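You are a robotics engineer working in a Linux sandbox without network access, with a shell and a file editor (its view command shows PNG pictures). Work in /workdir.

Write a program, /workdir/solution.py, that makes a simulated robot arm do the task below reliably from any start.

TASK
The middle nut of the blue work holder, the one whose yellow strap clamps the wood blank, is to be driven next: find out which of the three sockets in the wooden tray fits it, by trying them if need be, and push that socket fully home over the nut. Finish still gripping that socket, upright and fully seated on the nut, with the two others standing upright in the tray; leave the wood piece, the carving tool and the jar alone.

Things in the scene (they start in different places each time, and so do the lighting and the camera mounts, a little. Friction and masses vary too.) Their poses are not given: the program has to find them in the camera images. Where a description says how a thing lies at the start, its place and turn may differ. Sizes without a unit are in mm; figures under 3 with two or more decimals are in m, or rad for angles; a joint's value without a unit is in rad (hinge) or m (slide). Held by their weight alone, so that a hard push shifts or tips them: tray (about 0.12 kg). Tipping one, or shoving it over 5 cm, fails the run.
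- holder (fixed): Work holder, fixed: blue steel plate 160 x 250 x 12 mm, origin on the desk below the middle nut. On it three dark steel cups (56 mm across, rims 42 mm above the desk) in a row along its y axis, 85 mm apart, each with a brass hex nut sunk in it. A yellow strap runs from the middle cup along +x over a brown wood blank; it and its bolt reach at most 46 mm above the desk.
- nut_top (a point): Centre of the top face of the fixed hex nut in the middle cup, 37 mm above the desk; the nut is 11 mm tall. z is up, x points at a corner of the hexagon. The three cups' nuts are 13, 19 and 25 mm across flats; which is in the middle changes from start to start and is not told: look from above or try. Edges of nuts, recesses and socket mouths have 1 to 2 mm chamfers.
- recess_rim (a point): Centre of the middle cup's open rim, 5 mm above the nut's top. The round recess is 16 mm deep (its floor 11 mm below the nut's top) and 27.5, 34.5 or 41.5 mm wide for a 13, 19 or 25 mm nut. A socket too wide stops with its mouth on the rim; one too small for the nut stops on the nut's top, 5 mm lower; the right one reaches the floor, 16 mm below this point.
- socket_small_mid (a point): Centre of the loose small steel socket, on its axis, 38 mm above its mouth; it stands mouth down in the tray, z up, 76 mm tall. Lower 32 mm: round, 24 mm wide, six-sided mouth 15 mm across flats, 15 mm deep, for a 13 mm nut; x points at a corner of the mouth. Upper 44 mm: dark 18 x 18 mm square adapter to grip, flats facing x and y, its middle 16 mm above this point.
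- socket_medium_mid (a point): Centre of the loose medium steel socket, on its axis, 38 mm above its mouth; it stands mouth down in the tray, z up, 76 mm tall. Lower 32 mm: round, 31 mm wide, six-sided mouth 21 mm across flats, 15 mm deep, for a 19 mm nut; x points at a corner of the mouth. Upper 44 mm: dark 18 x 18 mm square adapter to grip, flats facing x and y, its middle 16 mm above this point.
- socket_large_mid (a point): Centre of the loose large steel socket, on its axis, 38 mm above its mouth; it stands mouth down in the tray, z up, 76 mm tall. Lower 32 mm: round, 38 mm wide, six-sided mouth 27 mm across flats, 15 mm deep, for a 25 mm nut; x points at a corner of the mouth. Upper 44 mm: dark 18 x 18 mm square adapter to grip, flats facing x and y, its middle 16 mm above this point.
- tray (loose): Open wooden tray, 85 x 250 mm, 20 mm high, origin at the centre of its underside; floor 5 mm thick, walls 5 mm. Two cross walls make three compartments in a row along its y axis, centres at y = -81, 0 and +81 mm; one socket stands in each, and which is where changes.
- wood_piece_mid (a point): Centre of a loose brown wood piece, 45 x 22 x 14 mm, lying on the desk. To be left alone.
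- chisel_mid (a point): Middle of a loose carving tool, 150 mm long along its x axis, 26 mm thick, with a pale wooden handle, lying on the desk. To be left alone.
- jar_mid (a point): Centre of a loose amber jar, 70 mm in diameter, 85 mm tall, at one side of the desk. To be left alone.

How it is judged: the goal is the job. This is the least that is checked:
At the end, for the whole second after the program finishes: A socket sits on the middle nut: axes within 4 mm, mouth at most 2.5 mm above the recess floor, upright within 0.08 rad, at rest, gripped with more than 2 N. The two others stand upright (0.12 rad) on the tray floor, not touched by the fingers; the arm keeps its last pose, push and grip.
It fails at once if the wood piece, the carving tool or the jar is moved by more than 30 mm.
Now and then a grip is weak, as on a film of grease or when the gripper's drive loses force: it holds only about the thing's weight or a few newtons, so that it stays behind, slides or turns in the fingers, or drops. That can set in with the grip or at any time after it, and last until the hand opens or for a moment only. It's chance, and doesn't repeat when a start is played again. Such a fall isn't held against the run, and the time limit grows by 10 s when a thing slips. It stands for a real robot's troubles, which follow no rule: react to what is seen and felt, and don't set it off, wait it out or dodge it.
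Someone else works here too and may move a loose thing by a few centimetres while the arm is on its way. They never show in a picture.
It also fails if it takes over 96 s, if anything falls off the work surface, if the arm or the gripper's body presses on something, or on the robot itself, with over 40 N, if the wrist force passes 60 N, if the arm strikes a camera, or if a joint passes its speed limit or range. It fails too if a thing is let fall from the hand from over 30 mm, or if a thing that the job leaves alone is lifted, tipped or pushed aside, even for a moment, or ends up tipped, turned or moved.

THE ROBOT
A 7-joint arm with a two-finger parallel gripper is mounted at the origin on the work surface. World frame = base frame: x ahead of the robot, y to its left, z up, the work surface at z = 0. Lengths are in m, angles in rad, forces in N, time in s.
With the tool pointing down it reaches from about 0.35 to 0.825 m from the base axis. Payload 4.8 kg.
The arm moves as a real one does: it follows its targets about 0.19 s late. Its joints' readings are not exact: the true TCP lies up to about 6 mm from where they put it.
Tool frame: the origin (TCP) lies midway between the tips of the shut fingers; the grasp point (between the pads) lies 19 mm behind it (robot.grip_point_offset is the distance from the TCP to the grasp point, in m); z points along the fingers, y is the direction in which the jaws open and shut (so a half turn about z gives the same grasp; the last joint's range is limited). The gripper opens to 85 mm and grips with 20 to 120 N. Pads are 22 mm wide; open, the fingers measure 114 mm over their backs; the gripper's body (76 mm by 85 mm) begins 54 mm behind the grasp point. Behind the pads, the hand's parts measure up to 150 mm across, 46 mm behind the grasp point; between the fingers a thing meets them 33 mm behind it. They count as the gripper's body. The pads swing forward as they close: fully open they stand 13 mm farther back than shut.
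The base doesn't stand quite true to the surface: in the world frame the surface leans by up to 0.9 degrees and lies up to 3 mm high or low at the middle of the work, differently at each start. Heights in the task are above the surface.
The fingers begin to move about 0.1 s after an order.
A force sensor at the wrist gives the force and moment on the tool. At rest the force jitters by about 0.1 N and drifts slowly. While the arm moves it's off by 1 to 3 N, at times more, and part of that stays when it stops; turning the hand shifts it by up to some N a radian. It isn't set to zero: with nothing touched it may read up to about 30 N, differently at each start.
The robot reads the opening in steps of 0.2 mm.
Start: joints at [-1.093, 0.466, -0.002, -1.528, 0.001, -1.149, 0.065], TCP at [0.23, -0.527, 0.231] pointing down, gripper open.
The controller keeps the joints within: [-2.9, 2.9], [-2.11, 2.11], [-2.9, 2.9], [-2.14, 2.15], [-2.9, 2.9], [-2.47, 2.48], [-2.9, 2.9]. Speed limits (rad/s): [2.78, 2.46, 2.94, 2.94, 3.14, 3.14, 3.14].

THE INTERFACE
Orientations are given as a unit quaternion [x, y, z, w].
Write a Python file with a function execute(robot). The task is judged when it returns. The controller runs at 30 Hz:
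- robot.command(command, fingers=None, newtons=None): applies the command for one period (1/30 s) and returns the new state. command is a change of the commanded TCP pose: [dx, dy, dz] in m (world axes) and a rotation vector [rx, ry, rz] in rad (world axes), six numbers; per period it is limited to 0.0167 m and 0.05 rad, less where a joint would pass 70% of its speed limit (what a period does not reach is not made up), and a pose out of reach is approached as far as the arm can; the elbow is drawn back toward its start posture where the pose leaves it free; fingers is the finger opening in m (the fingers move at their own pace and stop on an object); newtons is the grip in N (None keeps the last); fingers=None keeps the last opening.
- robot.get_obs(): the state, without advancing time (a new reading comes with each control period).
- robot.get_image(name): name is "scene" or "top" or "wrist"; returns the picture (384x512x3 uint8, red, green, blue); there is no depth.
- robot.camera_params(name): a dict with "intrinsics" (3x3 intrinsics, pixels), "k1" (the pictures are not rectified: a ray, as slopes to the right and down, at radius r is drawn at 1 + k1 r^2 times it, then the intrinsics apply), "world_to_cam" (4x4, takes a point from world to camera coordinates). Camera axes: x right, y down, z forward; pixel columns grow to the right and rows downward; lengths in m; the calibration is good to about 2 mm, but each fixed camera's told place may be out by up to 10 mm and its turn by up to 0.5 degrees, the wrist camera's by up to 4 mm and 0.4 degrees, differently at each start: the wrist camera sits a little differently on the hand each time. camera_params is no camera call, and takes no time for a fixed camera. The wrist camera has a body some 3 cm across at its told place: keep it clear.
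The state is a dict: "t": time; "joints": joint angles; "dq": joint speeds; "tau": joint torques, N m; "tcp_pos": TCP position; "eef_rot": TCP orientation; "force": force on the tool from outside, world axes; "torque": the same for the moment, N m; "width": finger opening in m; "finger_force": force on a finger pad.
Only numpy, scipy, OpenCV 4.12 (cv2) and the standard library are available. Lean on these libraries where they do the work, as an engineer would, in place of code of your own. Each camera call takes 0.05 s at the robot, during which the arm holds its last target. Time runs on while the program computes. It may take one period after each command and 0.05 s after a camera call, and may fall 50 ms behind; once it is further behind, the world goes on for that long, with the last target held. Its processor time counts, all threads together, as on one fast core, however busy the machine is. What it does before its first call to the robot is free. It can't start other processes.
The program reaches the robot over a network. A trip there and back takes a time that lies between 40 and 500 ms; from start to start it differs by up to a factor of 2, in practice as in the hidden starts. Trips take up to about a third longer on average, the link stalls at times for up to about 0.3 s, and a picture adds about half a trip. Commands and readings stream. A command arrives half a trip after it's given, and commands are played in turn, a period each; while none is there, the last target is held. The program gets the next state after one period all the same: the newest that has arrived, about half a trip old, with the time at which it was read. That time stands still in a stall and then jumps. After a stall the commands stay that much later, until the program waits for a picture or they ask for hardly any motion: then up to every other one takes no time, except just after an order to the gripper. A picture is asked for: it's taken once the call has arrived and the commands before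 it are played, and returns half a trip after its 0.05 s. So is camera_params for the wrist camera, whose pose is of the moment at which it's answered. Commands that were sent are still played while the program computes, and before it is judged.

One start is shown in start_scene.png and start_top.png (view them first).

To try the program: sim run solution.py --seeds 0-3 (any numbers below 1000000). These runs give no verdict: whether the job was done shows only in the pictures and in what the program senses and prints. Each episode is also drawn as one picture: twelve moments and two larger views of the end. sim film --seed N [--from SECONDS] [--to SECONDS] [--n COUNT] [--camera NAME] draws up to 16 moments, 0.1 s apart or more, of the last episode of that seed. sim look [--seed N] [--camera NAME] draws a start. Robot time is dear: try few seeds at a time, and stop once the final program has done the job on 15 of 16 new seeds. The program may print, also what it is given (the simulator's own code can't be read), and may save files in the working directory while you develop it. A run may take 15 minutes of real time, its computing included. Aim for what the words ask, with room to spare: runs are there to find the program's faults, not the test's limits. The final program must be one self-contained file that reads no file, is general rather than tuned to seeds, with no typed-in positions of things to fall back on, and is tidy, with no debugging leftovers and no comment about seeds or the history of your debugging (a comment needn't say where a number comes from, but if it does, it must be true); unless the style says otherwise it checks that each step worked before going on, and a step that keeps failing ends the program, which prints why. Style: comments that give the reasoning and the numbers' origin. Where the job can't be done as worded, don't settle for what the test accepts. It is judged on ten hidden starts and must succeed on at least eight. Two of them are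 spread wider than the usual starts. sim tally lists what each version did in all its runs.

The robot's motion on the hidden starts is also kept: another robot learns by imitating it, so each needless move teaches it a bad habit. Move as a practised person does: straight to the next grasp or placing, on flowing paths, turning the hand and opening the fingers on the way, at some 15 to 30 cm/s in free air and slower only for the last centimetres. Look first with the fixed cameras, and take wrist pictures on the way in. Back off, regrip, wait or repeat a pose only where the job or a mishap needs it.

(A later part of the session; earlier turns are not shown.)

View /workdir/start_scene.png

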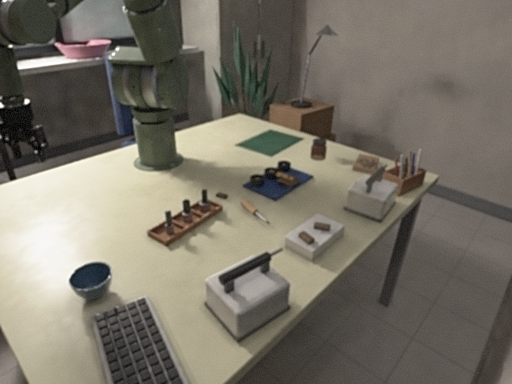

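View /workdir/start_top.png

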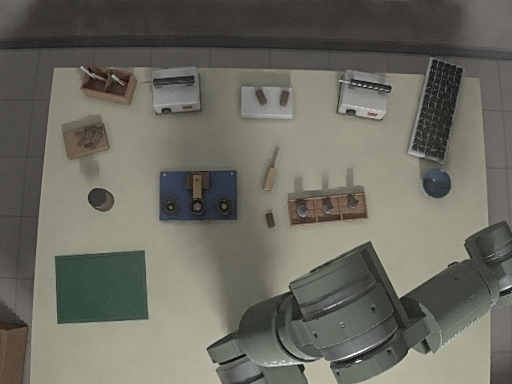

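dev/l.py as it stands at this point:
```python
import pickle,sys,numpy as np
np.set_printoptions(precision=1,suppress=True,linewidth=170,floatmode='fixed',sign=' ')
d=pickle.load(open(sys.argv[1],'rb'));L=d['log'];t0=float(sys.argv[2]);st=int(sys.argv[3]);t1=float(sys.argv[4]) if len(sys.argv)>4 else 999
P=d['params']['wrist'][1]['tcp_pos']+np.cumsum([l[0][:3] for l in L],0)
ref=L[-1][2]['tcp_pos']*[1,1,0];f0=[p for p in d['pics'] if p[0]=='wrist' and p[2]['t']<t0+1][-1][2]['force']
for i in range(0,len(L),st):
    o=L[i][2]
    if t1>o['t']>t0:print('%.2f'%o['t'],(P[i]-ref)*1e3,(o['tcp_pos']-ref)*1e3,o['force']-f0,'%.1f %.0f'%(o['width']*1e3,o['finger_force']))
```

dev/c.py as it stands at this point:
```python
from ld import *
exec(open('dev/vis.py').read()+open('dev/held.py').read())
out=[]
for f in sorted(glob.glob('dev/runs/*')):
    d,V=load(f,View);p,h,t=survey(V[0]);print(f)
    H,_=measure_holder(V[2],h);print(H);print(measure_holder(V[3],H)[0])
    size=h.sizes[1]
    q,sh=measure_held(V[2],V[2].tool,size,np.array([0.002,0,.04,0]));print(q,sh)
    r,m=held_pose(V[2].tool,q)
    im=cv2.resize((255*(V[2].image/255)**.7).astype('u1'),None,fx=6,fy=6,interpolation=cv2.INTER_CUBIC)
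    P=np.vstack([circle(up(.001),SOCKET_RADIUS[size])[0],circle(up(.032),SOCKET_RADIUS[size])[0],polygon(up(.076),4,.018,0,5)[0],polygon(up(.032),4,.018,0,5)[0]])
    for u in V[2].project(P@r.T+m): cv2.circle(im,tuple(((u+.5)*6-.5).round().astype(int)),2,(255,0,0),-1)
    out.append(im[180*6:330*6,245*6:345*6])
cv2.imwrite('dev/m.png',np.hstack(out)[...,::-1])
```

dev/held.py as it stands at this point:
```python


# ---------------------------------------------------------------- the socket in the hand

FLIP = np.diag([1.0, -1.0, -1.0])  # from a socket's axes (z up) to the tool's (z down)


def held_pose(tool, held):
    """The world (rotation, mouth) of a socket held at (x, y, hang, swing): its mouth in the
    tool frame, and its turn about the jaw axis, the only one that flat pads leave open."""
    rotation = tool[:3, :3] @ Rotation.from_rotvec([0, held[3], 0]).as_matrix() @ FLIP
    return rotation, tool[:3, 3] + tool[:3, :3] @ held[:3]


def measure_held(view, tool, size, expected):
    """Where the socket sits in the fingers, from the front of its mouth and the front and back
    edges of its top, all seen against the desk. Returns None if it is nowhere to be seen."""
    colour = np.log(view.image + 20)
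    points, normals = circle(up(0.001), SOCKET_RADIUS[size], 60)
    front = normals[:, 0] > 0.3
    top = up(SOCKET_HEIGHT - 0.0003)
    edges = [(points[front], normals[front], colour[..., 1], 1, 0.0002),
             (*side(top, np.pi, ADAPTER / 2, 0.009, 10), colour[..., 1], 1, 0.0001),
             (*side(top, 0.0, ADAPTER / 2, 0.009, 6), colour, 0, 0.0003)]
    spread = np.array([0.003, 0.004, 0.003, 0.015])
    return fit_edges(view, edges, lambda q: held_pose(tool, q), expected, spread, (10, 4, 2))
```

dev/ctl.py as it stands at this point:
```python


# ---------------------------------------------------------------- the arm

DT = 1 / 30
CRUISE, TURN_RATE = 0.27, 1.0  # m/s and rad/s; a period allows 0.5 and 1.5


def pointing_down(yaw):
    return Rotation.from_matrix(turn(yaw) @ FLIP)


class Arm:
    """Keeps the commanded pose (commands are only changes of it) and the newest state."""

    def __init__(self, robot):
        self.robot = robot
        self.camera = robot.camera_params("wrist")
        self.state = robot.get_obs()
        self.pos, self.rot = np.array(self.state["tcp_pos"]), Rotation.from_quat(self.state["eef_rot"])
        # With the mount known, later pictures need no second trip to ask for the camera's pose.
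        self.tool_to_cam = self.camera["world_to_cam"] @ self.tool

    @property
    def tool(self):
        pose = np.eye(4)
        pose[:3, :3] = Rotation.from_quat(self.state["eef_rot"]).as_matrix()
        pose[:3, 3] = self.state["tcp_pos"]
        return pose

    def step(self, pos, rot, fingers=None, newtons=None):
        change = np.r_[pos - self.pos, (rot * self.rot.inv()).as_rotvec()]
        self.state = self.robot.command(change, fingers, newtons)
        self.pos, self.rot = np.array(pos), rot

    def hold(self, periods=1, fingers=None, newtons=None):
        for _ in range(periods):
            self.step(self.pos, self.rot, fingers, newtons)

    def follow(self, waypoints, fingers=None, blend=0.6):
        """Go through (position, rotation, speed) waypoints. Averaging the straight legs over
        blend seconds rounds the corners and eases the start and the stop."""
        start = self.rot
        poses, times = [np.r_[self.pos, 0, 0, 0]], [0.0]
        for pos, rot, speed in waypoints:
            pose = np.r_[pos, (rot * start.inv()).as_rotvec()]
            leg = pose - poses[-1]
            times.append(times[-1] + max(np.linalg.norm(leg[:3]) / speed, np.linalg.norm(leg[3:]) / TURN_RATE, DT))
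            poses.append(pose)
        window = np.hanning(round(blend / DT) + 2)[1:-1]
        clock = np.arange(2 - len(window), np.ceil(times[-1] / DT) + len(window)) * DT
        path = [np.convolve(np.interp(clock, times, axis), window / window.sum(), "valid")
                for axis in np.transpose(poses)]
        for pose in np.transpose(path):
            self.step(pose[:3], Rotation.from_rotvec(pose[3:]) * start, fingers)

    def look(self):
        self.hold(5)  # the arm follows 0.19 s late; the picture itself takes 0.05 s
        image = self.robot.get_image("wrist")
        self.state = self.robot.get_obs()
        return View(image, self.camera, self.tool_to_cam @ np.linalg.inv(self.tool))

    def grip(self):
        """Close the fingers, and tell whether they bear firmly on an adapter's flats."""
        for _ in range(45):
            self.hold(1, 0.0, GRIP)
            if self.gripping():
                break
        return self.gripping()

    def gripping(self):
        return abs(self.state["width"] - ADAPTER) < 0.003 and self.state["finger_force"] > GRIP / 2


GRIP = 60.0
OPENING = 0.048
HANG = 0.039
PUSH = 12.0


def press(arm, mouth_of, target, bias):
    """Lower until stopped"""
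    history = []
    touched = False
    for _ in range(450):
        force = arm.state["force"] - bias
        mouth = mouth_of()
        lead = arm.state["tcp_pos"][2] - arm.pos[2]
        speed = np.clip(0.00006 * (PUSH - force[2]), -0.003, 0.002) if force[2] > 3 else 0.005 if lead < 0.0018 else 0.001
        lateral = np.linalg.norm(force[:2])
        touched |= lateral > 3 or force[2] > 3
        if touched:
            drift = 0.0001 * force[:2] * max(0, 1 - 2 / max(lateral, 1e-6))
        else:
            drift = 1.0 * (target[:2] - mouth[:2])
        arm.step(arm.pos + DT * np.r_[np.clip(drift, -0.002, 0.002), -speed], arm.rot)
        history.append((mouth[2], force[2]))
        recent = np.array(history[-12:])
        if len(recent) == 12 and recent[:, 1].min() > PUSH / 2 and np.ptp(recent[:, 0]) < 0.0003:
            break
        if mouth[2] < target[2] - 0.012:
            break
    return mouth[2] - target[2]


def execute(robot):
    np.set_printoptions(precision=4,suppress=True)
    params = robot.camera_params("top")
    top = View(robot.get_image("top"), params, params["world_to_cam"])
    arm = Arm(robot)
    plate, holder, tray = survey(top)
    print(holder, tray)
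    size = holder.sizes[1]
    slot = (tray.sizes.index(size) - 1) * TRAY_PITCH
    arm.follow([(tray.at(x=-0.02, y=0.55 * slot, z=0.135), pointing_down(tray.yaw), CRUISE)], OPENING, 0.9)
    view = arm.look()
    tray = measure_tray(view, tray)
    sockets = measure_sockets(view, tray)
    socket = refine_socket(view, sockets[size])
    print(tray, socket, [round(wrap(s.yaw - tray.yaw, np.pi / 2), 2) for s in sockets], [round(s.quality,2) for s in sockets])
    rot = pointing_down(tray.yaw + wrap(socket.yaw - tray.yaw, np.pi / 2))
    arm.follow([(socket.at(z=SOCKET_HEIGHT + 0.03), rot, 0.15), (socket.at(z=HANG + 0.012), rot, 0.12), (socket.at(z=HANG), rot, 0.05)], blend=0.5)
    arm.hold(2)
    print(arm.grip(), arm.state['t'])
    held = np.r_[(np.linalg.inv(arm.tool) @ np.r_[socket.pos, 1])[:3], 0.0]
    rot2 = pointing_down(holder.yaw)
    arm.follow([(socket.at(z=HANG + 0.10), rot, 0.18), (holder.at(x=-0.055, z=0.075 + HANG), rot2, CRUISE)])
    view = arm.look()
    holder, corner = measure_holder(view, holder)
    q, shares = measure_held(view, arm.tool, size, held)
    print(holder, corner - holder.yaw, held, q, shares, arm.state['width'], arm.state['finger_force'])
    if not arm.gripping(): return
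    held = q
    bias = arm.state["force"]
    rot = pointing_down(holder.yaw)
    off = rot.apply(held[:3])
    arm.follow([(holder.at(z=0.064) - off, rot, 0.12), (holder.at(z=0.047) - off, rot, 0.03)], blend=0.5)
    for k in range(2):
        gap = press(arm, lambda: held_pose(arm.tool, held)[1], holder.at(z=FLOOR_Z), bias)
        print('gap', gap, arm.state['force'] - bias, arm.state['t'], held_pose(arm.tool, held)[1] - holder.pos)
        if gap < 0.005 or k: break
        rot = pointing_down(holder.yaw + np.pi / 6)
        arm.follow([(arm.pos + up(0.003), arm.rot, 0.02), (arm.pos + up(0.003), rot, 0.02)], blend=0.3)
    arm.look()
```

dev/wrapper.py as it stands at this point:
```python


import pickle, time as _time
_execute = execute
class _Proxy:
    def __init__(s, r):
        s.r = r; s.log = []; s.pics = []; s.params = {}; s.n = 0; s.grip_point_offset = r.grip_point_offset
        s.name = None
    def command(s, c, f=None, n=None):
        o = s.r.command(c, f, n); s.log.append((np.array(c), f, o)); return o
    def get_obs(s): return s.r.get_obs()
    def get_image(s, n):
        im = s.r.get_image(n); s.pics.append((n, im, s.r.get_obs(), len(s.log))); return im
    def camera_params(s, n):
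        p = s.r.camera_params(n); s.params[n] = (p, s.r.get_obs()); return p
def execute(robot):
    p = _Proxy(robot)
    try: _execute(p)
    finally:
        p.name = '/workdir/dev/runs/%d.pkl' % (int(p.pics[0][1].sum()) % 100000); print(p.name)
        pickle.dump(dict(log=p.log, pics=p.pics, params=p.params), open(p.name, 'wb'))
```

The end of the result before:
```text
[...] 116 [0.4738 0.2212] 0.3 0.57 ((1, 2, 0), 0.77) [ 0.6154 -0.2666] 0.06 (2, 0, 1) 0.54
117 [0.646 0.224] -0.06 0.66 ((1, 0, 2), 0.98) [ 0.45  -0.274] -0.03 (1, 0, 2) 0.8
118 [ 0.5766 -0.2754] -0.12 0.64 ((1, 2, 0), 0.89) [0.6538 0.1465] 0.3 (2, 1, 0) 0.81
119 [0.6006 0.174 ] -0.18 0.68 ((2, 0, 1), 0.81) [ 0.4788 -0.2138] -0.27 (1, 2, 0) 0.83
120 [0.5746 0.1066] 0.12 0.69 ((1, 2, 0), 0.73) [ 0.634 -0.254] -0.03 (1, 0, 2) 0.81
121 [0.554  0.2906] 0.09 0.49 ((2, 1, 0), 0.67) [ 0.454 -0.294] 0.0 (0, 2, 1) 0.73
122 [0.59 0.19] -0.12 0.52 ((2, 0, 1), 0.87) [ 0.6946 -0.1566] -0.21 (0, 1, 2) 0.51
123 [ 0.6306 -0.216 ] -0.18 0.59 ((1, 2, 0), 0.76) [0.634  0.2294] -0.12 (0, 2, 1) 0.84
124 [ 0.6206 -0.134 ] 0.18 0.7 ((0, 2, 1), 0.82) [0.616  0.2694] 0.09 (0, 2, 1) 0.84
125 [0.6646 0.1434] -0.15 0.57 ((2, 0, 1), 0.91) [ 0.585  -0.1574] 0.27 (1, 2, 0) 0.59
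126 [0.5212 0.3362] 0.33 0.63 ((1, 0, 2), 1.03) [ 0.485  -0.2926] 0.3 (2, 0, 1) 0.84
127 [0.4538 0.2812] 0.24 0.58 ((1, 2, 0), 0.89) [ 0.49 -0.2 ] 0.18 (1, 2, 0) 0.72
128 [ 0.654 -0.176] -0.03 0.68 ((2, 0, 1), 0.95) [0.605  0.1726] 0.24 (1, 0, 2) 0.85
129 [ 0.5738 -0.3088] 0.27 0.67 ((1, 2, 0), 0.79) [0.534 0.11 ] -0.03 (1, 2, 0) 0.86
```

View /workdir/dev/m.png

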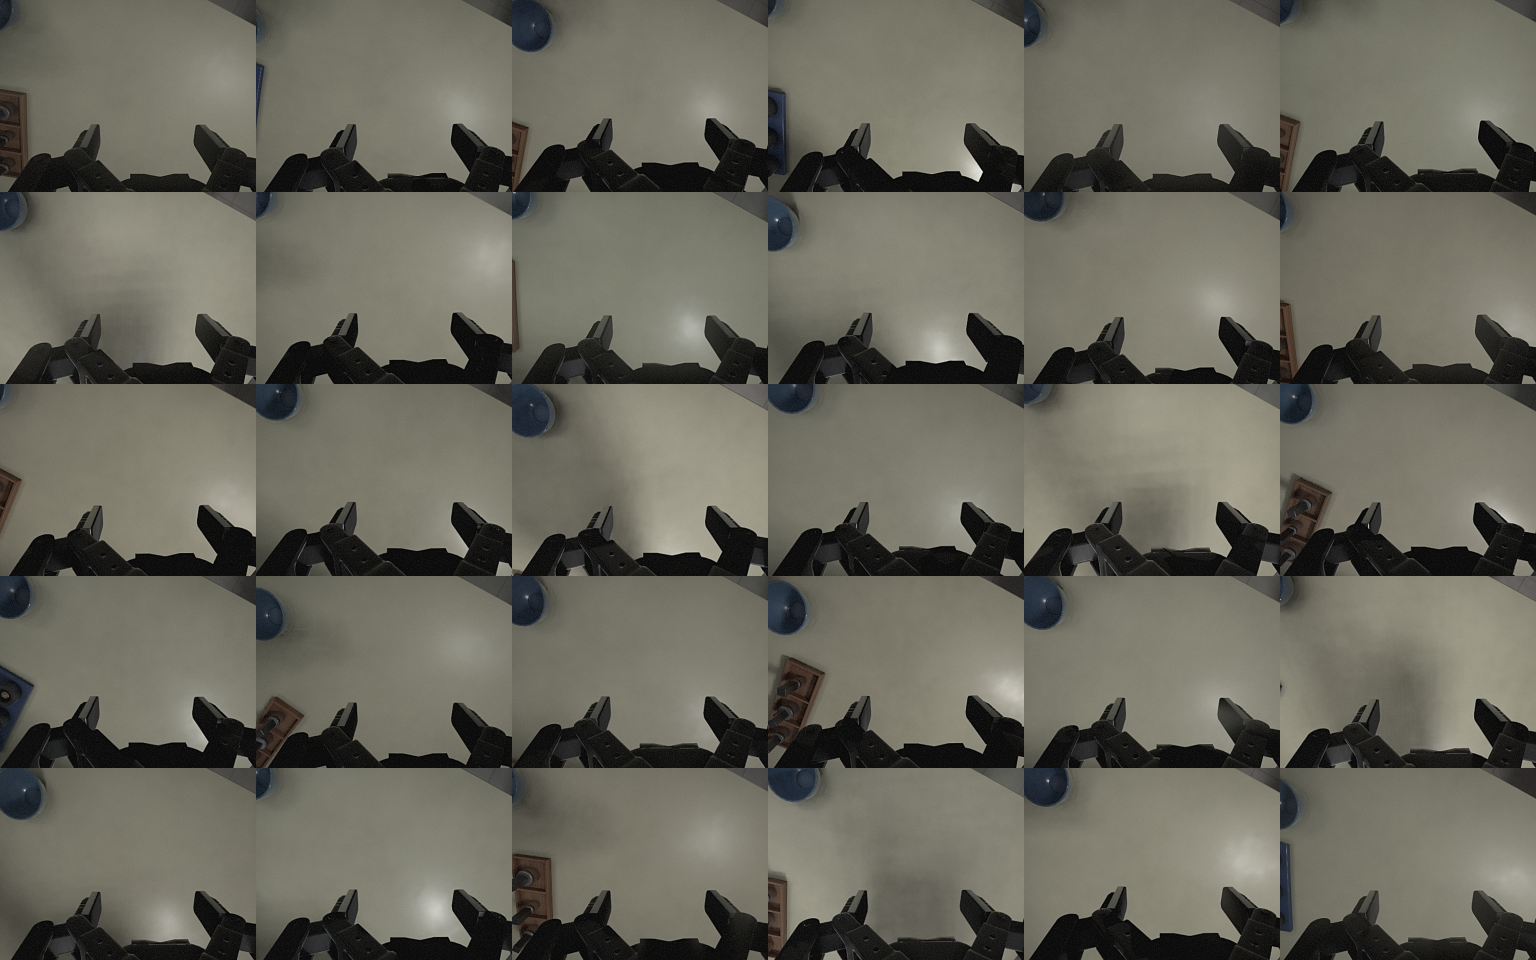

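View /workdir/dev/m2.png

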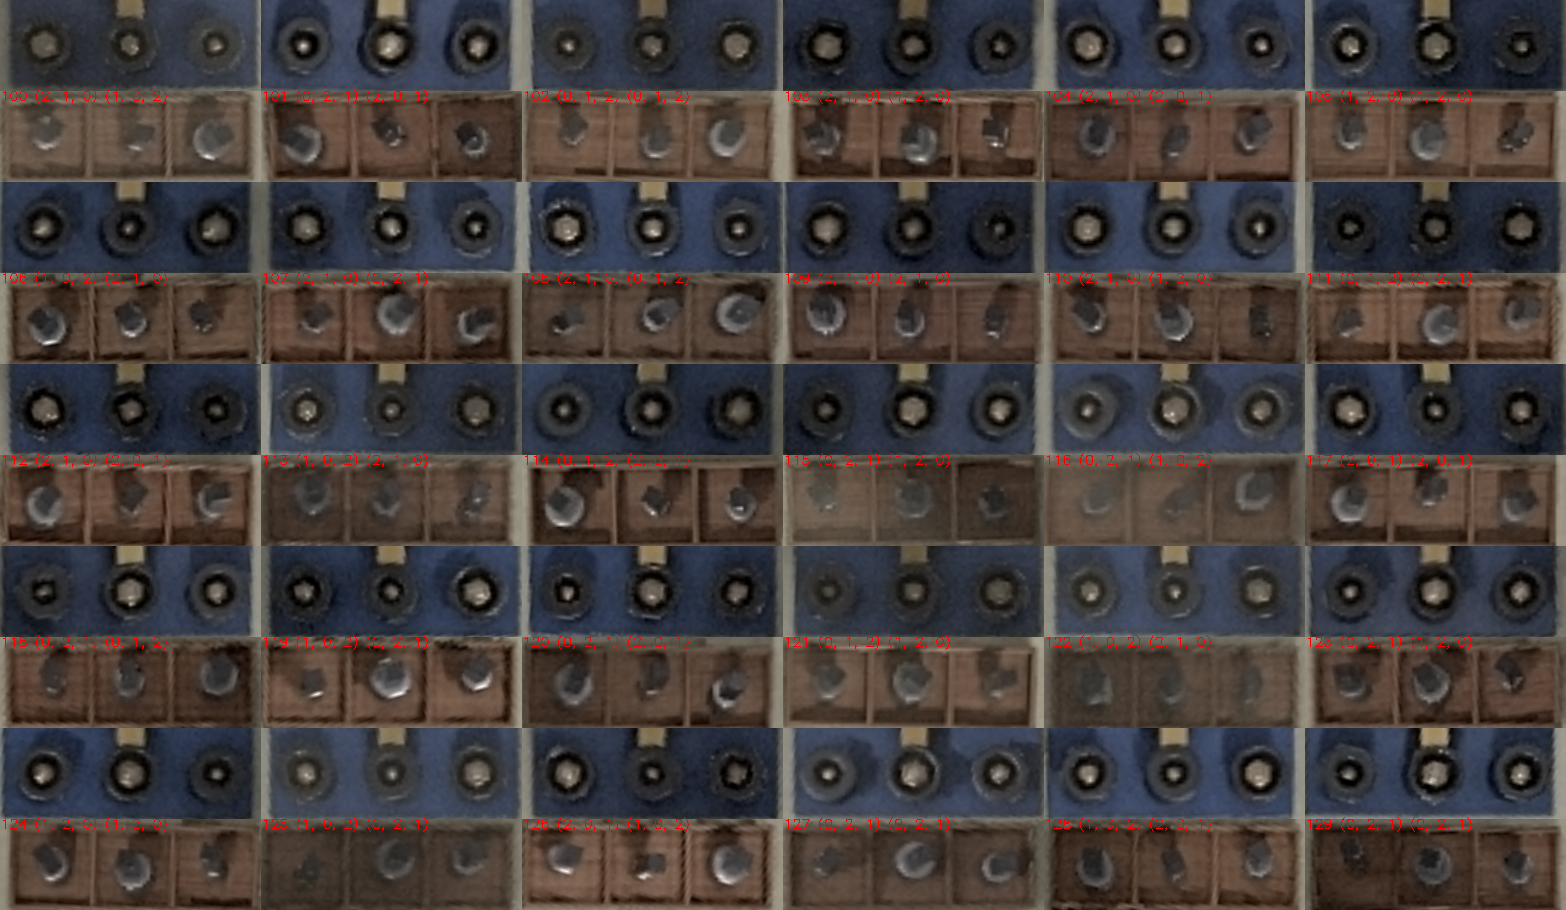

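```bash
cd /workdir; rm dev/runs/*; python3 - <<'E'
s=open('dev/held.py').read()
s=s.replace("top = up(SOCKET_HEIGHT - 0.0003)","top, flat = up(SOCKET_HEIGHT), ADAPTER / 2 - 0.001  # the top's edges are bevelled by 1 mm")
s=s.replace("np.pi, ADAPTER / 2,","np.pi, flat + 0.0003,").replace("0.0, ADAPTER / 2,","0.0, flat,")
s+='''

def measure_mount(view, width):
    """How far the open fingertips appear from where they are: the error in the wrist camera's
    told place. view is in the tool frame. The pads are 22 mm wide and stand 13 mm back."""
    light = np.log(view.image[..., 1] + 60)
    edges = []
    for s in (-1, 1):
        tip = np.array([0, s * width / 2, -0.013])
        edges += [(*side(tip, -s * np.pi / 2, 0, 0.016, 10), light, 1, 1e-5),
                  (*side(tip + (0, s * 0.003, 0), 0, 0.011, 0.003, 5), light, 1, 1e-5)]
    shift, shares = fit_edges(view, edges, lambda q: (np.eye(3), q), np.zeros(3), np.full(3, 0.004), (14, 14, 4, 2))
    return shift if shares.mean() > 0.6 else np.zeros(3)
'''
open('dev/held.py','w').write(s)
s=open('dev/ctl.py').read()
s=s.replace('''@ self.tool

''','''@ self.tool
        view = View(robot.get_image("wrist"), self.camera, self.tool_to_cam)
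        self.tool_to_cam[:3, 3] += self.tool_to_cam[:3, :3] @ measure_mount(view, self.state["width"])

''',1)
s=s.replace("GRIP = 60.0","GRIP = 20.0").replace("HANG = 0.039","HANG = 0.041")
a=s.index("def press");b=s.index("def execute")
s=s[:a]+'''def press(arm, mouth_of, target, bias):
    for _ in range(450):
        force = arm.state["force"] - bias
        mouth = mouth_of()
        lead = arm.state["tcp_pos"][2] - arm.pos[2]
        speed = 0.006 if lead < 0.0035 else 0.001
        lateral = np.linalg.norm(force[:2])
        drift = 0.0001 * force[:2] * max(0, 1 - 2 / max(lateral, 1e-6))
        arm.step(arm.pos + DT * np.r_[np.clip(drift, -0.002, 0.002), -speed], arm.rot)
        if force[2] > 14 or mouth[2] < target[2] - 0.012:
            break
    arm.step(np.r_[arm.pos[:2], arm.state["tcp_pos"][2] - 0.0005], arm.rot)
    arm.hold(20)
    return mouth[2] - target[2]


'''+s[b:]
s=s.replace("holder.at(z=0.047)","holder.at(z=0.045)")
s=s.replace('''    arm.look()
''','''    arm.look()
    for i in range(70):
        arm.step(arm.pos - up(0.002 * DT), arm.rot)
        if arm.state['force'][2] - bias[2] > 40: break
    arm.step(np.r_[arm.pos[:2], arm.state["tcp_pos"][2] - 0.0005], arm.rot)
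    arm.hold(15)
    arm.look()
''')
open('dev/ctl.py','w').write(s)
E
cat dev/vis.py dev/held.py dev/ctl.py dev/wrapper.py > dev/t.py; sim run dev/t.py --seeds 5,6,7,8 | grep -v drawn | sed 's/np.float64//g'
```

```text
seed 5: ran (21.82 s, 0.52 s of it while the program computed)
  peaks (forces smoothed over 0.04 s; joint_speed as a share of its limit): {'wrist_N': 50.56, 'joint_speed': 0.27}
  printed:
    Thing(pos=array([ 0.5231, -0.1864,  0.    ]), yaw=(-0.13816623289684907), sizes=(0, 1, 2), quality=0.8847223520278931) Thing(pos=array([0.565 , 0.1774, 0.    ]), yaw=(-0.2699999999999999), sizes=(0, 1, 2), quality=0.7858518958091736)
    Thing(pos=array([ 0.5633,  0.1825, -0.0023]), yaw=(-0.2714911315917983), sizes=(), quality=0.9583333333333334) Thing(pos=array([0.5595, 0.1776, 0.0027]), yaw=(0.27254561230238267), sizes=(1,), quality=1.8022007942199707) [(0.52), (0.52), (-0.13)] [1.62, 1.8, 1.82]
    True 8.3083
    Thing(pos=array([ 0.5285, -0.1839, -0.0051]), yaw=(-0.12850618982229495), sizes=(0, 1, 2), quality=0.8449074074074074) -0.02134721297678563 [ 0.0021 -0.0008  0.0413  0.    ] [ 0.0015  0.      0.0428 -0.0031] [1.     1.     0.8333] 0.017613 24.36583399772644
    gap -0.00323952051723711 [-11.5557  10.5362  46.7902] 18.6083 [0.0002 0.0004 0.0224]
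    /workdir/dev/runs/34739.pkl
seed 6: ran (21.42 s, 0.59 s of it while the program computed)
  peaks (forces smoothed over 0.04 s; joint_speed as a share of its limit): {'wrist_N': 49.74, 'joint_speed': 0.31}
  printed:
    Thing(pos=array([0.4721, 0.1993, 0.    ]), yaw=(-0.0717641631497586), sizes=(2, 1, 0), quality=0.7662584781646729) Thing(pos=array([ 0.52, -0.14,  0.  ]), yaw=(-0.08999999999999991), sizes=(2, 0, 1), quality=0.6686455011367798)
    Thing(pos=array([ 0.5199, -0.1298, -0.0006]), yaw=(-0.09575561450270943), sizes=(), quality=0.875) Thing(pos=array([ 0.5233, -0.0472,  0.0044]), yaw=(-0.8446597926612737), sizes=(1,), quality=1.774181604385376) [(-0.39), (-0.79), (0.52)] [1.34, 1.77, 1.86]
    True 7.3417
    Thing(pos=array([ 0.4707,  0.2034, -0.0007]), yaw=(-0.06983167446777581), sizes=(2, 1, 0), quality=0.789351851851852) -0.0372707815396533 [-0.0006  0.0004  0.0423  0.    ] [-0.0019  0.0005  0.0443 -0.019 ] [1.     1.     0.6667] 0.017613 23.545660078525543
    gap -0.0006703848319018317 [-4.1464  3.9383 12.9391] 16.6 [0.0014 0.0023 0.0252]
    /workdir/dev/runs/44050.pkl
seed 7: ran (20.32 s, 0.43 s of it while the program computed)
  peaks (forces smoothed over 0.04 s; joint_speed as a share of its limit): {'wrist_N': 48.22, 'joint_speed': 0.21}
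  printed:
    Thing(pos=array([ 0.5362, -0.1752,  0.    ]), yaw=(-0.16225038494350252), sizes=(1, 0, 2), quality=0.9462985992431641) Thing(pos=array([0.494 , 0.1606, 0.    ]), yaw=(0.18000000000000024), sizes=(0, 2, 1), quality=0.8440073728561401)
    Thing(pos=array([0.4872, 0.1654, 0.    ]), yaw=(0.17144199162909896), sizes=(), quality=0.6145833333333334) Thing(pos=array([0.5072, 0.082 , 0.005 ]), yaw=(0.2003561140128599), sizes=(0,), quality=1.6558408737182617) [(0.0), (0.0), (-0.39)] [1.66, 1.93, 1.81]
    True 7.375
    Thing(pos=array([ 0.5344, -0.1704, -0.0037]), yaw=(-0.1580366469293189), sizes=(1, 0, 2), quality=0.8634259259259259) -0.10773841253514849 [ 0.0036 -0.0006  0.0411  0.    ] [ 0.0027  0.0001  0.0474 -0.0124] [1. 1. 1.] 0.017613 26.00838840007782
    gap -0.0009362397526423809 [-7.3406  9.8004 39.9406] 17.225 [ 0.001  -0.0008  0.0248]
    /workdir/dev/runs/80909.pkl
seed 8: ran (20.83 s, 0.53 s of it while the program computed)
  peaks (forces smoothed over 0.04 s; joint_speed as a share of its limit): {'wrist_N': 54.81, 'joint_speed': 0.24}
  printed:
    Thing(pos=array([0.4242, 0.1854, 0.    ]), yaw=(0.17411771490462336), sizes=(2, 1, 0), quality=0.7913451194763184) Thing(pos=array([ 0.47, -0.21,  0.  ]), yaw=(-0.08999999999999989), sizes=(2, 0, 1), quality=0.8026516437530518)
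    Thing(pos=array([ 0.4707, -0.1989, -0.0025]), yaw=(-0.07718125386518011), sizes=(), quality=0.8958333333333334) Thing(pos=array([ 0.475 , -0.1205,  0.0025]), yaw=(-0.1337026434529105), sizes=(1,), quality=1.8278297185897827) [(-0.39), (0.0), (-0.13)] [1.58, 1.83, 2.06]
    True 6.9083
    Thing(pos=array([ 0.4179,  0.1896, -0.0044]), yaw=(0.17135089635880854), sizes=(2, 1, 0), quality=0.8541666666666666) 0.06399650370229981 [ 0.0032 -0.0003  0.0411  0.    ] [-0.0005  0.0003  0.042  -0.0116] [0.92 1.   1.  ] 0.017613 25.146722495555878
    gap 0.000883446284193283 [-3.3698  3.1966 14.0052] 16.0667 [0.0015 0.0018 0.0266]
    /workdir/dev/runs/7584.pkl
4 run
```

```bash
cd /workdir; python3 dev/l.py dev/runs/34739.pkl 12.4 4; echo; python3 dev/l.py dev/runs/44050.pkl 12 4;echo;  python3 dev/l.py dev/runs/80909.pkl 11.8 4;echo;  python3 dev/l.py dev/runs/7584.pkl 11.5 4
```

```text
12.48 [-0.1 -0.5 91.7] [-14.7   0.5 103.8] [ 0.3 -0.1 -0.2] 17.6 24
12.62 [-0.1 -0.5 87.7] [-5.5 -0.3 99.7] [ 0.5 -0.4  0.1] 17.6 24
12.74 [-0.1 -0.5 84.4] [-2.5 -0.5 97.0] [ 0.1  0.0 -0.1] 17.6 24
12.88 [-0.1 -0.5 82.8] [-1.9 -0.4 94.9] [-0.5 -0.3  0.0] 17.6 24
13.02 [-0.1 -0.5 82.6] [ 0.9 -1.1 92.1] [-0.4 -0.6  0.1] 17.6 24
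13.15 [-0.1 -0.5 82.5] [ 2.4 -1.4 88.4] [-0.4 -0.1 -0.3] 17.6 24
13.28 [-0.1 -0.5 82.4] [ 3.1 -1.7 85.8] [-0.1 -0.4 -0.2] 17.6 24
13.42 [-0.1 -0.5 81.6] [ 2.2 -1.4 84.4] [-0.2 -0.5  0.2] 17.6 24
13.55 [-0.1 -0.5 80.8] [ 0.6 -1.0 83.3] [-0.4 -0.3  0.0] 17.6 24
13.68 [-0.1 -0.5 80.0] [ 0.4 -1.0 83.0] [-0.1 -0.4 -0.0] 17.6 24
13.82 [-0.1 -0.5 79.2] [ 0.3 -1.0 82.6] [-0.1 -0.3  0.1] 17.6 24
13.94 [-0.1 -0.5 78.7] [ 0.4 -1.0 82.3] [-0.1 -0.4  0.0] 17.6 24
14.07 [-0.1 -0.5 78.4] [ 0.5 -1.0 81.9] [-0.1 -0.5  0.3] 17.6 24
14.22 [-0.1 -0.5 77.6] [ 0.3 -0.9 80.7] [-0.3 -0.3  0.2] 17.6 24
14.35 [-0.1 -0.5 76.8] [-0.0 -0.8 79.5] [-0.1 -0.2 -0.3] 17.6 24
14.47 [-0.1 -0.5 76.0] [-0.0 -0.9 79.0] [-0.2 -0.5 -0.1] 17.6 24
14.62 [-0.1 -0.5 75.2] [ 0.1 -0.9 78.6] [-0.2 -0.3  0.1] 17.6 24
14.75 [-0.1 -0.5 74.6] [ 0.1 -0.9 77.9] [-0.2 -0.3  0.1] 17.6 24
14.88 [-0.1 -0.5 73.8] [ 0.1 -0.9 77.0] [-0.3 -0.4  0.2] 17.6 24
15.02 [-0.1 -0.5 73.0] [ 0.0 -0.9 76.1] [-0.3 -0.2  0.5] 17.6 24
15.14 [-0.1 -0.5 72.2] [ 0.0 -0.9 75.5] [-0.3 -0.4  0.0] 17.6 24
15.26 [-0.1 -0.5 71.4] [ 0.1 -0.9 74.9] [-0.5 -0.3  0.1] 17.6 24
15.41 [-0.1 -0.5 71.1] [-0.0 -0.9 74.0] [-1.5  0.1  1.7] 17.6 25
15.55 [-0.1 -0.5 70.3] [-0.3 -0.7 73.2] [-2.6  1.2  0.3] 17.6 24
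15.67 [-0.1 -0.4 69.5] [-0.4 -0.6 72.6] [-3.0  1.0  0.5] 17.6 24
15.81 [-0.1 -0.4 68.7] [-0.3 -0.6 72.0] [-4.2  1.5  0.9] 17.6 24
15.94 [-0.2 -0.4 67.9] [-0.4 -0.8 71.3] [-5.1  2.8  0.9] 17.6 25
16.09 [-0.2 -0.4 67.1] [-0.4 -0.7 70.4] [-4.9  2.5  1.1] 17.6 25
16.22 [-0.2 -0.4 66.3] [-0.4 -0.7 69.7] [-3.9  2.0  1.6] 17.6 25
16.35 [-0.3 -0.4 65.7] [-0.2 -0.7 69.1] [-5.1  3.5  9.0] 17.6 26
16.48 [-0.3 -0.3 65.0] [-0.1 -0.6 68.5] [-5.3  4.2 10.2] 17.6 26
16.62 [-0.4 -0.3 64.4] [-0.1 -0.4 67.7] [-4.6  5.1  9.8] 17.6 26
16.75 [-0.4 -0.2 63.6] [-0.2 -0.2 66.9] [-5.6  5.1  1.7] 17.6 25
16.88 [-0.5 -0.2 62.8] [-0.4  0.0 65.8] [-4.3  4.8  2.8] 17.6 25
17.01 [-0.5 -0.1 62.0] [-0.5  0.1 65.1] [-4.6  5.1  4.1] 17.6 25
17.15 [-0.6 -0.1 61.2] [-0.5  0.1 64.4] [-4.7  4.7  4.5] 17.6 25
17.27 [-0.6 -0.0 60.4] [-0.5  0.1 63.8] [-4.8  6.0  5.4] 17.6 25
17.42 [-0.6  0.0 59.6] [-0.5  0.1 63.0] [-5.2  6.0  6.2] 17.6 25
17.55 [-0.7  0.1 58.8] [-0.5  0.2 62.2] [-5.3  5.7  7.1] 17.6 25
17.68 [-0.8  0.1 58.0] [-0.6  0.2 61.5] [-5.5  5.5  7.5] 17.6 26
17.82 [-0.8  0.2 57.4] [-0.6  0.2 60.7] [-5.6  5.4  8.6] 17.6 26
17.95 [-0.8  0.2 59.8] [-0.6  0.2 60.2] [-8.1  7.8 30.3] 17.8 29
18.09 [-0.8  0.2 59.8] [-0.4  0.1 60.2] [-10.1   8.9  29.7] 17.8 28
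18.23 [-0.8  0.2 59.8] [-0.0 -0.0 60.0] [-10.8  10.0  40.3] 17.8 30
18.35 [-0.8  0.2 59.8] [ 0.0 -0.1 60.0] [-11.4  10.6  46.8] 17.8 31
18.49 [-0.8  0.2 59.8] [-0.0 -0.0 60.0] [-11.6  10.7  46.7] 17.8 31
18.61 [-0.8  0.2 59.8] [ 0.0 -0.0 60.0] [-11.6  10.5  46.8] 17.8 31
18.75 [-0.8  0.2 59.8] [ 0.0 -0.0 60.0] [-11.6  10.6  46.6] 17.8 31
19.32 [-0.8  0.2 59.5] [ 0.0 -0.0 60.0] [-11.4  10.8  46.8] 17.8 31
19.46 [-0.8  0.2 59.5] [-0.0 -0.0 60.0] [-11.4  10.6  46.7] 17.8 31
19.57 [-0.8  0.2 59.5] [ 0.0 -0.1 60.0] [-11.5  10.7  46.8] 17.8 31
19.73 [-0.8  0.2 59.5] [-0.0 -0.0 60.0] [-11.6  10.7  46.8] 17.8 31
19.85 [-0.8  0.2 59.5] [-0.0 -0.0 60.0] [-11.5  10.6  46.7] 17.8 31

12.05 [-1.7 -2.1 87.5] [-2.5 -3.1 89.0] [-0.3  0.2 -0.7] 17.6 24
12.18 [-1.7 -2.1 86.7] [-1.4 -2.5 89.6] [ 0.0  0.1 -0.4] 17.6 24
12.31 [-1.7 -2.1 86.0] [-1.1 -2.3 89.7] [-0.1  0.0 -0.2] 17.6 24
12.45 [-1.7 -2.1 85.6] [-1.4 -2.4 88.7] [-0.2  0.1 -0.4] 17.6 24
12.58 [-1.7 -2.1 84.8] [-1.6 -2.6 87.4] [ 0.0 -0.2 -0.5] 17.6 24
12.72 [-1.7 -2.1 84.0] [-1.7 -2.6 86.6] [-0.1  0.2 -0.6] 17.6 24
12.83 [-1.7 -2.1 83.2] [-1.6 -2.5 86.3] [-0.1  0.1 -0.6] 17.6 24
12.97 [-1.7 -2.1 82.4] [-1.5 -2.5 85.7] [ 0.1 -0.0 -0.5] 17.6 24
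13.11 [-1.7 -2.1 81.6] [-1.5 -2.5 84.9] [-0.0 -0.0 -0.5] 17.6 24
13.25 [-1.7 -2.1 80.8] [-1.5 -2.4 84.0] [-0.1  2.4  2.5] 17.6 24
13.38 [-1.7 -2.1 80.0] [-1.2 -1.9 83.3] [-0.3  4.6  5.5] 17.6 24
13.52 [-1.7 -2.1 79.3] [-1.1 -1.6 82.8] [-0.5  7.1  8.6] 17.6 25
13.65 [-1.7 -2.0 78.7] [-1.0 -1.3 82.0] [-0.4  6.7  0.2] 17.6 23
13.77 [-1.7 -1.9 77.9] [-1.2 -1.2 81.1] [ 0.2  8.5  0.8] 17.6 23
13.92 [-1.7 -1.8 77.1] [-1.5 -1.2 80.0] [ 0.9  9.0  0.8] 17.6 23
14.05 [-1.7 -1.7 76.3] [-1.6 -1.2 79.3] [ 1.5  9.5  0.8] 17.6 23
14.18 [-1.7 -1.7 75.5] [-1.4 -1.1 78.8] [-0.1  7.8  0.7] 17.6 23
14.32 [-1.7 -1.6 74.7] [-1.4 -1.1 78.0] [-0.0  8.0  0.7] 17.6 23
14.44 [-1.7 -1.5 73.9] [-1.3 -1.0 77.3] [-0.5  8.2  6.4] 17.6 24
14.58 [-1.7 -1.4 73.3] [-0.9 -0.7 76.7] [-0.2  8.1  9.3] 17.6 24
14.72 [-1.7 -1.3 72.6] [-0.9 -0.5 76.0] [-0.3  8.8  0.4] 17.6 23
14.85 [-1.7 -1.2 71.8] [-1.0 -0.3 75.0] [ 0.6  9.4  1.1] 17.6 24
14.98 [-1.7 -1.1 71.0] [-1.2 -0.3 74.1] [ 0.8  9.8  1.1] 17.6 24
15.12 [-1.7 -1.0 70.2] [-1.4 -0.2 73.4] [ 0.8  9.7  1.1] 17.6 24
15.24 [-1.7 -0.9 69.4] [-1.4 -0.2 72.7] [ 0.7  9.7  1.1] 17.6 24
15.38 [-1.7 -0.8 68.6] [-1.5 -0.2 71.8] [ 0.7  9.9  1.0] 17.6 24
15.52 [-1.7 -0.7 67.8] [-1.6 -0.1 71.0] [ 0.7  9.3  1.1] 17.6 24
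15.65 [-1.7 -0.6 67.0] [-1.7 -0.1 70.1] [ 0.5  9.4  1.0] 17.6 24
15.78 [-1.7 -0.5 66.2] [-1.8 -0.1 69.3] [ 0.8  9.2  1.1] 17.6 24
15.92 [-1.7 -0.4 65.4] [-1.3  0.1 68.9] [-2.2  6.7 13.8] 17.6 25
16.05 [-1.7 -0.4 68.4] [-0.8  0.1 68.8] [-5.8  5.6 30.9] 17.8 27
16.18 [-1.7 -0.4 68.4] [-0.5  0.1 68.7] [-8.1  6.1 42.7] 17.8 29
16.32 [-1.7 -0.4 68.4] [-0.4  0.1 68.7] [-8.6  4.4 33.3] 17.8 28
16.45 [-1.7 -0.4 68.4] [-0.5  0.1 68.7] [-6.4  3.9 22.3] 17.8 26
16.58 [-1.7 -0.4 68.4] [-0.5  0.1 68.8] [-4.6  4.0 14.0] 17.6 25
16.72 [-1.7 -0.4 68.4] [-0.5  0.1 68.8] [-2.7  3.7  7.1] 17.6 24
17.38 [-1.7 -0.4 68.3] [-0.5 -0.0 69.0] [-2.2  4.8 -1.4] 17.6 23
17.52 [-1.7 -0.4 68.0] [-0.5 -0.0 69.0] [-2.4  4.9 -1.4] 17.6 23
17.65 [-1.7 -0.4 67.8] [-0.5 -0.0 69.1] [-2.4  4.8 -1.4] 17.6 23
17.78 [-1.7 -0.4 67.5] [-0.5 -0.1 69.1] [-2.0  5.1 -1.1] 17.6 23
17.92 [-1.7 -0.4 67.2] [-0.6 -0.1 68.9] [-1.8  5.2  0.6] 17.6 23
18.05 [-1.7 -0.4 67.0] [-0.5 -0.0 68.8] [-5.2  5.5 13.1] 17.6 25
18.18 [-1.7 -0.4 66.7] [-0.5  0.0 68.8] [-5.5  5.7 15.5] 17.6 25
18.32 [-1.7 -0.4 66.4] [-0.4  0.0 68.7] [-7.1  5.6 21.2] 17.8 26
18.44 [-1.7 -0.4 66.2] [-0.4  0.0 68.7] [-8.4  5.6 27.4] 17.8 27
18.58 [-1.7 -0.4 65.9] [-0.4 -0.0 68.7] [-8.8  6.0 31.3] 17.8 27
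18.72 [-1.7 -0.4 65.6] [-0.3 -0.0 68.6] [-9.3  5.7 36.7] 17.8 28
18.85 [-1.7 -0.4 65.4] [-0.2  0.0 68.6] [-10.1   6.0  39.8] 17.8 29
18.98 [-1.7 -0.4 68.1] [-0.2  0.0 68.6] [-10.8   5.8  46.3] 17.8 30
19.12 [-1.7 -0.4 68.1] [-0.1  0.0 68.5] [-10.0   6.1  48.3] 17.8 30
19.25 [-1.7 -0.4 68.1] [-0.0 -0.0 68.5] [-10.5   5.7  44.2] 17.8 30
19.38 [-1.7 -0.4 68.1] [  0.0   0.0  68.5] [-9.7  5.3 36.2] 17.8 28
19.52 [-1.7 -0.4 68.1] [-0.0  0.0 68.5] [-9.2  5.2 31.3] 17.8 28

11.90 [-1.0  0.8 88.4] [ 1.8 -0.3 94.0] [-0.3  0.3  0.0] 17.6 26
12.03 [-1.0  0.8 88.3] [ 1.8 -0.3 92.5] [-0.1 -0.1 -0.2] 17.6 26
12.17 [-1.0  0.8 87.8] [-0.2  0.2 90.2] [-0.0 -0.2 -0.2] 17.6 26
12.30 [-1.0  0.8 87.0] [-0.7  0.3 89.4] [ 0.1 -0.3 -0.0] 17.6 26
12.43 [-1.0  0.8 86.2] [-0.7  0.3 89.2] [-0.2 -0.4 -0.0] 17.6 26
12.57 [-1.0  0.8 85.4] [-0.9  0.3 88.8] [-0.0 -0.2 -0.0] 17.6 26
12.70 [-1.0  0.8 85.1] [-0.9  0.3 88.6] [-0.2 -0.2  0.1] 17.6 26
12.83 [-1.0  0.8 84.8] [-0.9  0.3 88.3] [ 0.0 -0.3  0.1] 17.6 26
12.97 [-1.0  0.8 84.3] [-0.7  0.3 87.9] [-0.0 -0.2  0.1] 17.6 26
13.09 [-1.0  0.8 84.0] [-0.5  0.3 87.6] [-0.2 -0.2  0.3] 17.6 26
13.22 [-1.0  0.8 83.4] [-0.7  0.3 86.6] [-0.3 -0.3 -0.1] 17.6 26
13.37 [-1.0  0.8 82.6] [-1.0  0.4 85.6] [-0.1 -0.6  0.1] 17.6 26
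13.50 [-1.0  0.8 81.8] [-1.0  0.4 85.2] [ 0.1 -0.2  0.2] 17.6 26
13.63 [-1.0  0.8 81.5] [-0.8  0.3 85.0] [-0.1 -0.4  0.2] 17.6 26
13.76 [-1.0  0.8 81.2] [-0.7  0.3 84.8] [-0.0 -0.6 -0.0] 17.6 26
13.90 [-1.0  0.8 80.6] [-0.7  0.3 83.8] [-0.3 -0.3 -0.3] 17.6 26
14.03 [-1.0  0.8 79.8] [-1.0  0.4 82.7] [ 0.0 -0.4 -0.3] 17.6 26
14.17 [-1.0  0.8 79.0] [-1.0  0.4 82.0] [-0.0 -0.6  0.1] 17.6 26
14.30 [-1.0  0.8 78.2] [-0.8  0.3 81.5] [-0.2 -0.5 -0.1] 17.6 26
14.43 [-1.0  0.8 77.5] [-0.8  0.3 80.9] [-0.2 -0.5 -0.1] 17.6 26
14.57 [-1.0  0.8 76.7] [-0.9  0.3 80.0] [-0.0 -0.4 -0.2] 17.6 26
14.70 [-1.0  0.8 75.9] [-0.9  0.4 79.1] [-0.2 -0.3 -0.2] 17.6 26
14.83 [-1.0  0.8 75.1] [-0.9  0.4 78.3] [-0.1 -0.4 -0.2] 17.6 26
14.95 [-1.0  0.8 74.3] [-0.9  0.3 77.7] [ 0.0 -0.4 -0.2] 17.6 26
15.09 [-1.0  0.8 73.5] [-0.9  0.3 76.8] [-0.4 -0.1  0.9] 17.6 26
15.22 [-1.0  0.8 72.7] [-1.0  0.5 76.1] [-0.8  1.4  0.3] 17.6 26
15.37 [-1.0  0.8 72.1] [-1.0  0.6 75.0] [-1.1  1.2  0.6] 17.6 26
15.50 [-1.0  0.8 71.3] [-1.0  0.6 74.3] [-1.6  1.5  0.3] 17.6 26
15.62 [-1.0  0.8 70.5] [-1.0  0.6 73.6] [-1.8  2.9  0.8] 17.6 26
15.77 [-1.0  0.8 69.7] [-1.0  0.5 72.8] [-2.1  3.8  1.0] 17.6 26
15.90 [-1.0  0.8 68.9] [-1.0  0.5 72.0] [-2.3  4.2  1.0] 17.6 26
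16.03 [-1.0  0.9 68.1] [-1.0  0.5 71.2] [-2.5  4.4  1.2] 17.6 26
16.17 [-1.1  0.9 67.3] [-0.9  0.5 70.4] [-2.9  4.2  1.2] 17.6 26
16.30 [-1.1  0.9 66.5] [-1.0  0.5 69.6] [-2.4  6.3  1.4] 17.6 26
16.43 [-1.1  1.0 65.7] [-0.9  0.5 68.9] [-2.9  4.9  5.6] 17.6 27
16.57 [-1.1  1.0 68.2] [-0.7  0.4 68.7] [-5.5  7.1 22.9] 17.6 29
16.69 [-1.1  1.0 68.2] [-0.4  0.2 68.6] [-7.3  7.7 31.8] 17.6 31
16.83 [-1.1  1.0 68.2] [-0.2  0.0 68.4] [-7.3  8.6 43.2] 17.6 32
16.96 [-1.1  1.0 68.2] [-0.1  0.0 68.4] [-7.3  8.8 40.6] 17.6 32
17.10 [-1.1  1.0 68.2] [-0.1  0.0 68.4] [-7.2  9.3 40.1] 17.6 32
17.23 [-1.1  1.0 68.2] [-0.2  0.0 68.4] [-7.3  9.8 39.9] 17.6 32
17.37 [-1.1  1.0 68.2] [-0.2  0.0 68.4] [-7.3  9.1 40.3] 17.6 32
17.89 [-1.1  1.0 67.9] [-0.1  0.0 68.4] [-8.8  7.9 42.3] 17.6 32
18.02 [-1.1  1.0 67.9] [-0.1  0.1 68.4] [-9.0  7.8 42.2] 17.6 32
18.15 [-1.1  1.0 67.9] [-0.1 -0.0 68.4] [-8.4 10.4 42.4] 17.6 32
18.29 [-1.1  1.0 67.9] [  0.0   0.0  68.4] [-8.2  8.8 43.1] 17.6 32
18.43 [-1.1  1.0 67.9] [-0.0 -0.0 68.4] [-8.2  9.2 44.7] 17.6 33

11.53 [-1.2 -1.6 82.6] [-0.3 -2.5 87.6] [ 0.1 -0.0 -0.3] 17.6 25
11.67 [-1.2 -1.6 82.1] [-0.8 -2.5 84.3] [ 0.2  0.3 -0.5] 17.6 25
11.78 [-1.2 -1.6 81.3] [-1.2 -2.2 83.2] [-0.1  0.2 -0.1] 17.6 25
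11.93 [-1.2 -1.6 80.5] [-1.4 -2.1 83.3] [-0.1  0.1 -0.3] 17.6 25
12.07 [-1.2 -1.6 79.7] [-1.5 -2.1 83.2] [-0.1  0.0 -0.2] 17.6 25
12.20 [-1.2 -1.6 79.1] [-1.5 -2.2 82.2] [-0.5  0.2 -0.2] 17.6 25
12.33 [-1.2 -1.6 78.3] [-0.9 -1.9 81.3] [-0.2  0.5 -0.1] 17.6 25
12.47 [-1.2 -1.6 77.5] [-1.1 -2.0 80.3] [-0.0  0.1  0.0] 17.6 25
12.60 [-1.2 -1.6 76.7] [-1.1 -2.0 79.8] [-0.3  0.0 -0.3] 17.6 25
12.73 [-1.2 -1.6 75.9] [-0.9 -1.8 79.2] [ 0.1  1.3  1.4] 17.6 25
12.86 [-1.2 -1.6 75.1] [-0.7 -1.5 78.6] [ 0.4  3.1  4.3] 17.6 26
13.00 [-1.2 -1.5 74.4] [-0.4 -1.2 77.8] [ 0.8  5.8  5.8] 17.6 26
13.13 [-1.2 -1.5 73.6] [-0.6 -1.1 76.8] [ 1.2  6.6  0.6] 17.6 25
13.27 [-1.2 -1.4 72.8] [-0.7 -1.0 76.0] [ 1.9  7.8  0.9] 17.6 25
13.40 [-1.1 -1.3 72.0] [-0.8 -1.0 75.2] [ 2.0  8.0  1.2] 17.6 25
13.53 [-1.1 -1.2 71.2] [-0.9 -1.0 74.5] [ 2.6  8.0  1.4] 17.6 25
13.67 [-1.1 -1.2 70.4] [-0.7 -0.9 73.8] [ 0.9  6.5  1.1] 17.6 25
13.79 [-1.1 -1.1 69.6] [-0.6 -0.9 73.1] [ 0.5  6.8  1.3] 17.6 25
13.93 [-1.1 -1.0 68.8] [-0.6 -0.7 72.4] [-1.1  7.5  9.3] 17.6 26
14.06 [-1.1 -0.9 68.2] [-0.5 -0.5 71.7] [-0.4  8.8  0.9] 17.6 25
14.19 [-1.1 -0.9 67.6] [-0.6 -0.3 70.8] [-0.1  8.7  1.5] 17.6 25
14.33 [-1.1 -0.8 66.8] [-0.7 -0.2 69.8] [ 0.5  9.3  1.6] 17.6 25
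14.47 [-1.1 -0.7 66.0] [-0.7 -0.2 69.1] [ 0.9  9.1  1.7] 17.6 25
14.60 [-1.1 -0.6 65.2] [-0.7 -0.2 68.5] [ 1.1  8.8  1.7] 17.6 25
14.73 [-1.1 -0.5 64.4] [-0.7 -0.1 67.7] [ 1.2  8.4  1.5] 17.6 25
14.86 [-1.1 -0.4 63.7] [-0.8 -0.1 66.9] [ 1.3  8.2  1.3] 17.6 25
15.00 [-1.0 -0.3 62.9] [-0.8 -0.1 66.1] [ 1.7  7.8  1.7] 17.6 25
15.12 [-1.0 -0.2 62.1] [-0.8 -0.1 65.4] [ 1.8  7.8  1.3] 17.6 25
15.27 [-1.0 -0.2 61.3] [-0.8 -0.0 64.7] [ 2.1  7.8  1.4] 17.6 25
15.40 [-1.0 -0.1 64.0] [-0.4  0.1 64.4] [-4.1  5.8 23.1] 17.6 28
15.52 [-1.0 -0.1 64.0] [-0.2  0.0 64.3] [-6.1  5.4 40.3] 17.6 31
15.66 [-1.0 -0.1 64.0] [  0.2   0.1  64.1] [-10.1   4.8  60.0] 17.6 33
15.80 [-1.0 -0.1 64.0] [  0.3   0.1  64.1] [-7.7  3.8 36.5] 17.6 31
15.93 [-1.0 -0.1 64.0] [  0.2   0.1  64.2] [-5.3  3.3 23.8] 17.6 29
16.07 [-1.0 -0.1 64.0] [  0.2   0.1  64.2] [-3.4  3.2 14.0] 17.6 27
16.19 [-1.0 -0.1 64.0] [  0.1   0.1  64.3] [-1.7  3.0  6.8] 17.6 26
16.76 [-1.0 -0.1 63.8] [-0.1 -0.0 64.6] [ 1.2  5.2 -1.3] 17.6 25
16.89 [-1.0 -0.1 63.5] [-0.1 -0.0 64.6] [ 1.2  5.4 -1.3] 17.6 25
17.02 [-1.0 -0.1 63.3] [-0.1 -0.0 64.6] [ 1.2  5.4 -1.4] 17.6 25
17.15 [-1.0 -0.1 63.0] [-0.1 -0.0 64.7] [ 1.2  6.1 -1.5] 17.6 25
17.27 [-1.0 -0.1 62.7] [-0.1 -0.1 64.7] [ 1.2  6.8 -1.7] 17.6 25
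17.43 [-1.0 -0.1 62.5] [-0.2 -0.1 64.7] [ 3.2  6.1 -0.6] 17.6 25
17.56 [-1.0 -0.1 62.2] [-0.4 -0.1 64.4] [ 4.8  7.3  1.4] 17.6 26
17.60 [-1.0 -0.1 61.9] [-0.3 -0.1 64.3] [ 3.6  5.8  1.0] 17.6 26
17.82 [-1.0 -0.1 61.7] [-0.1  0.0 64.2] [-0.8  6.3 16.3] 17.6 28
17.96 [-1.0 -0.1 61.4] [-0.1  0.0 64.2] [-0.7  6.1 18.6] 17.6 28
18.09 [-1.0 -0.1 61.1] [-0.1  0.0 64.2] [-2.5  6.3 28.5] 17.6 29
18.22 [-1.0 -0.1 60.9] [  0.0   0.0  64.2] [-4.7  6.3 37.3] 17.6 30
18.35 [-1.0 -0.1 63.6] [  0.1   0.0  64.1] [-6.0  6.3 43.8] 17.6 31
18.49 [-1.0 -0.1 63.6] [  0.1   0.1  64.1] [-7.6  6.2 51.6] 17.6 32
18.62 [-1.0 -0.1 63.6] [  0.1   0.1  64.1] [-8.8  6.2 53.0] 17.6 33
18.76 [-1.0 -0.1 63.6] [  0.1   0.1  64.1] [-8.0  6.0 39.7] 17.6 31
18.89 [-1.0 -0.1 63.6] [  0.0   0.0  64.2] [-4.1  7.0 28.3] 17.6 29
```

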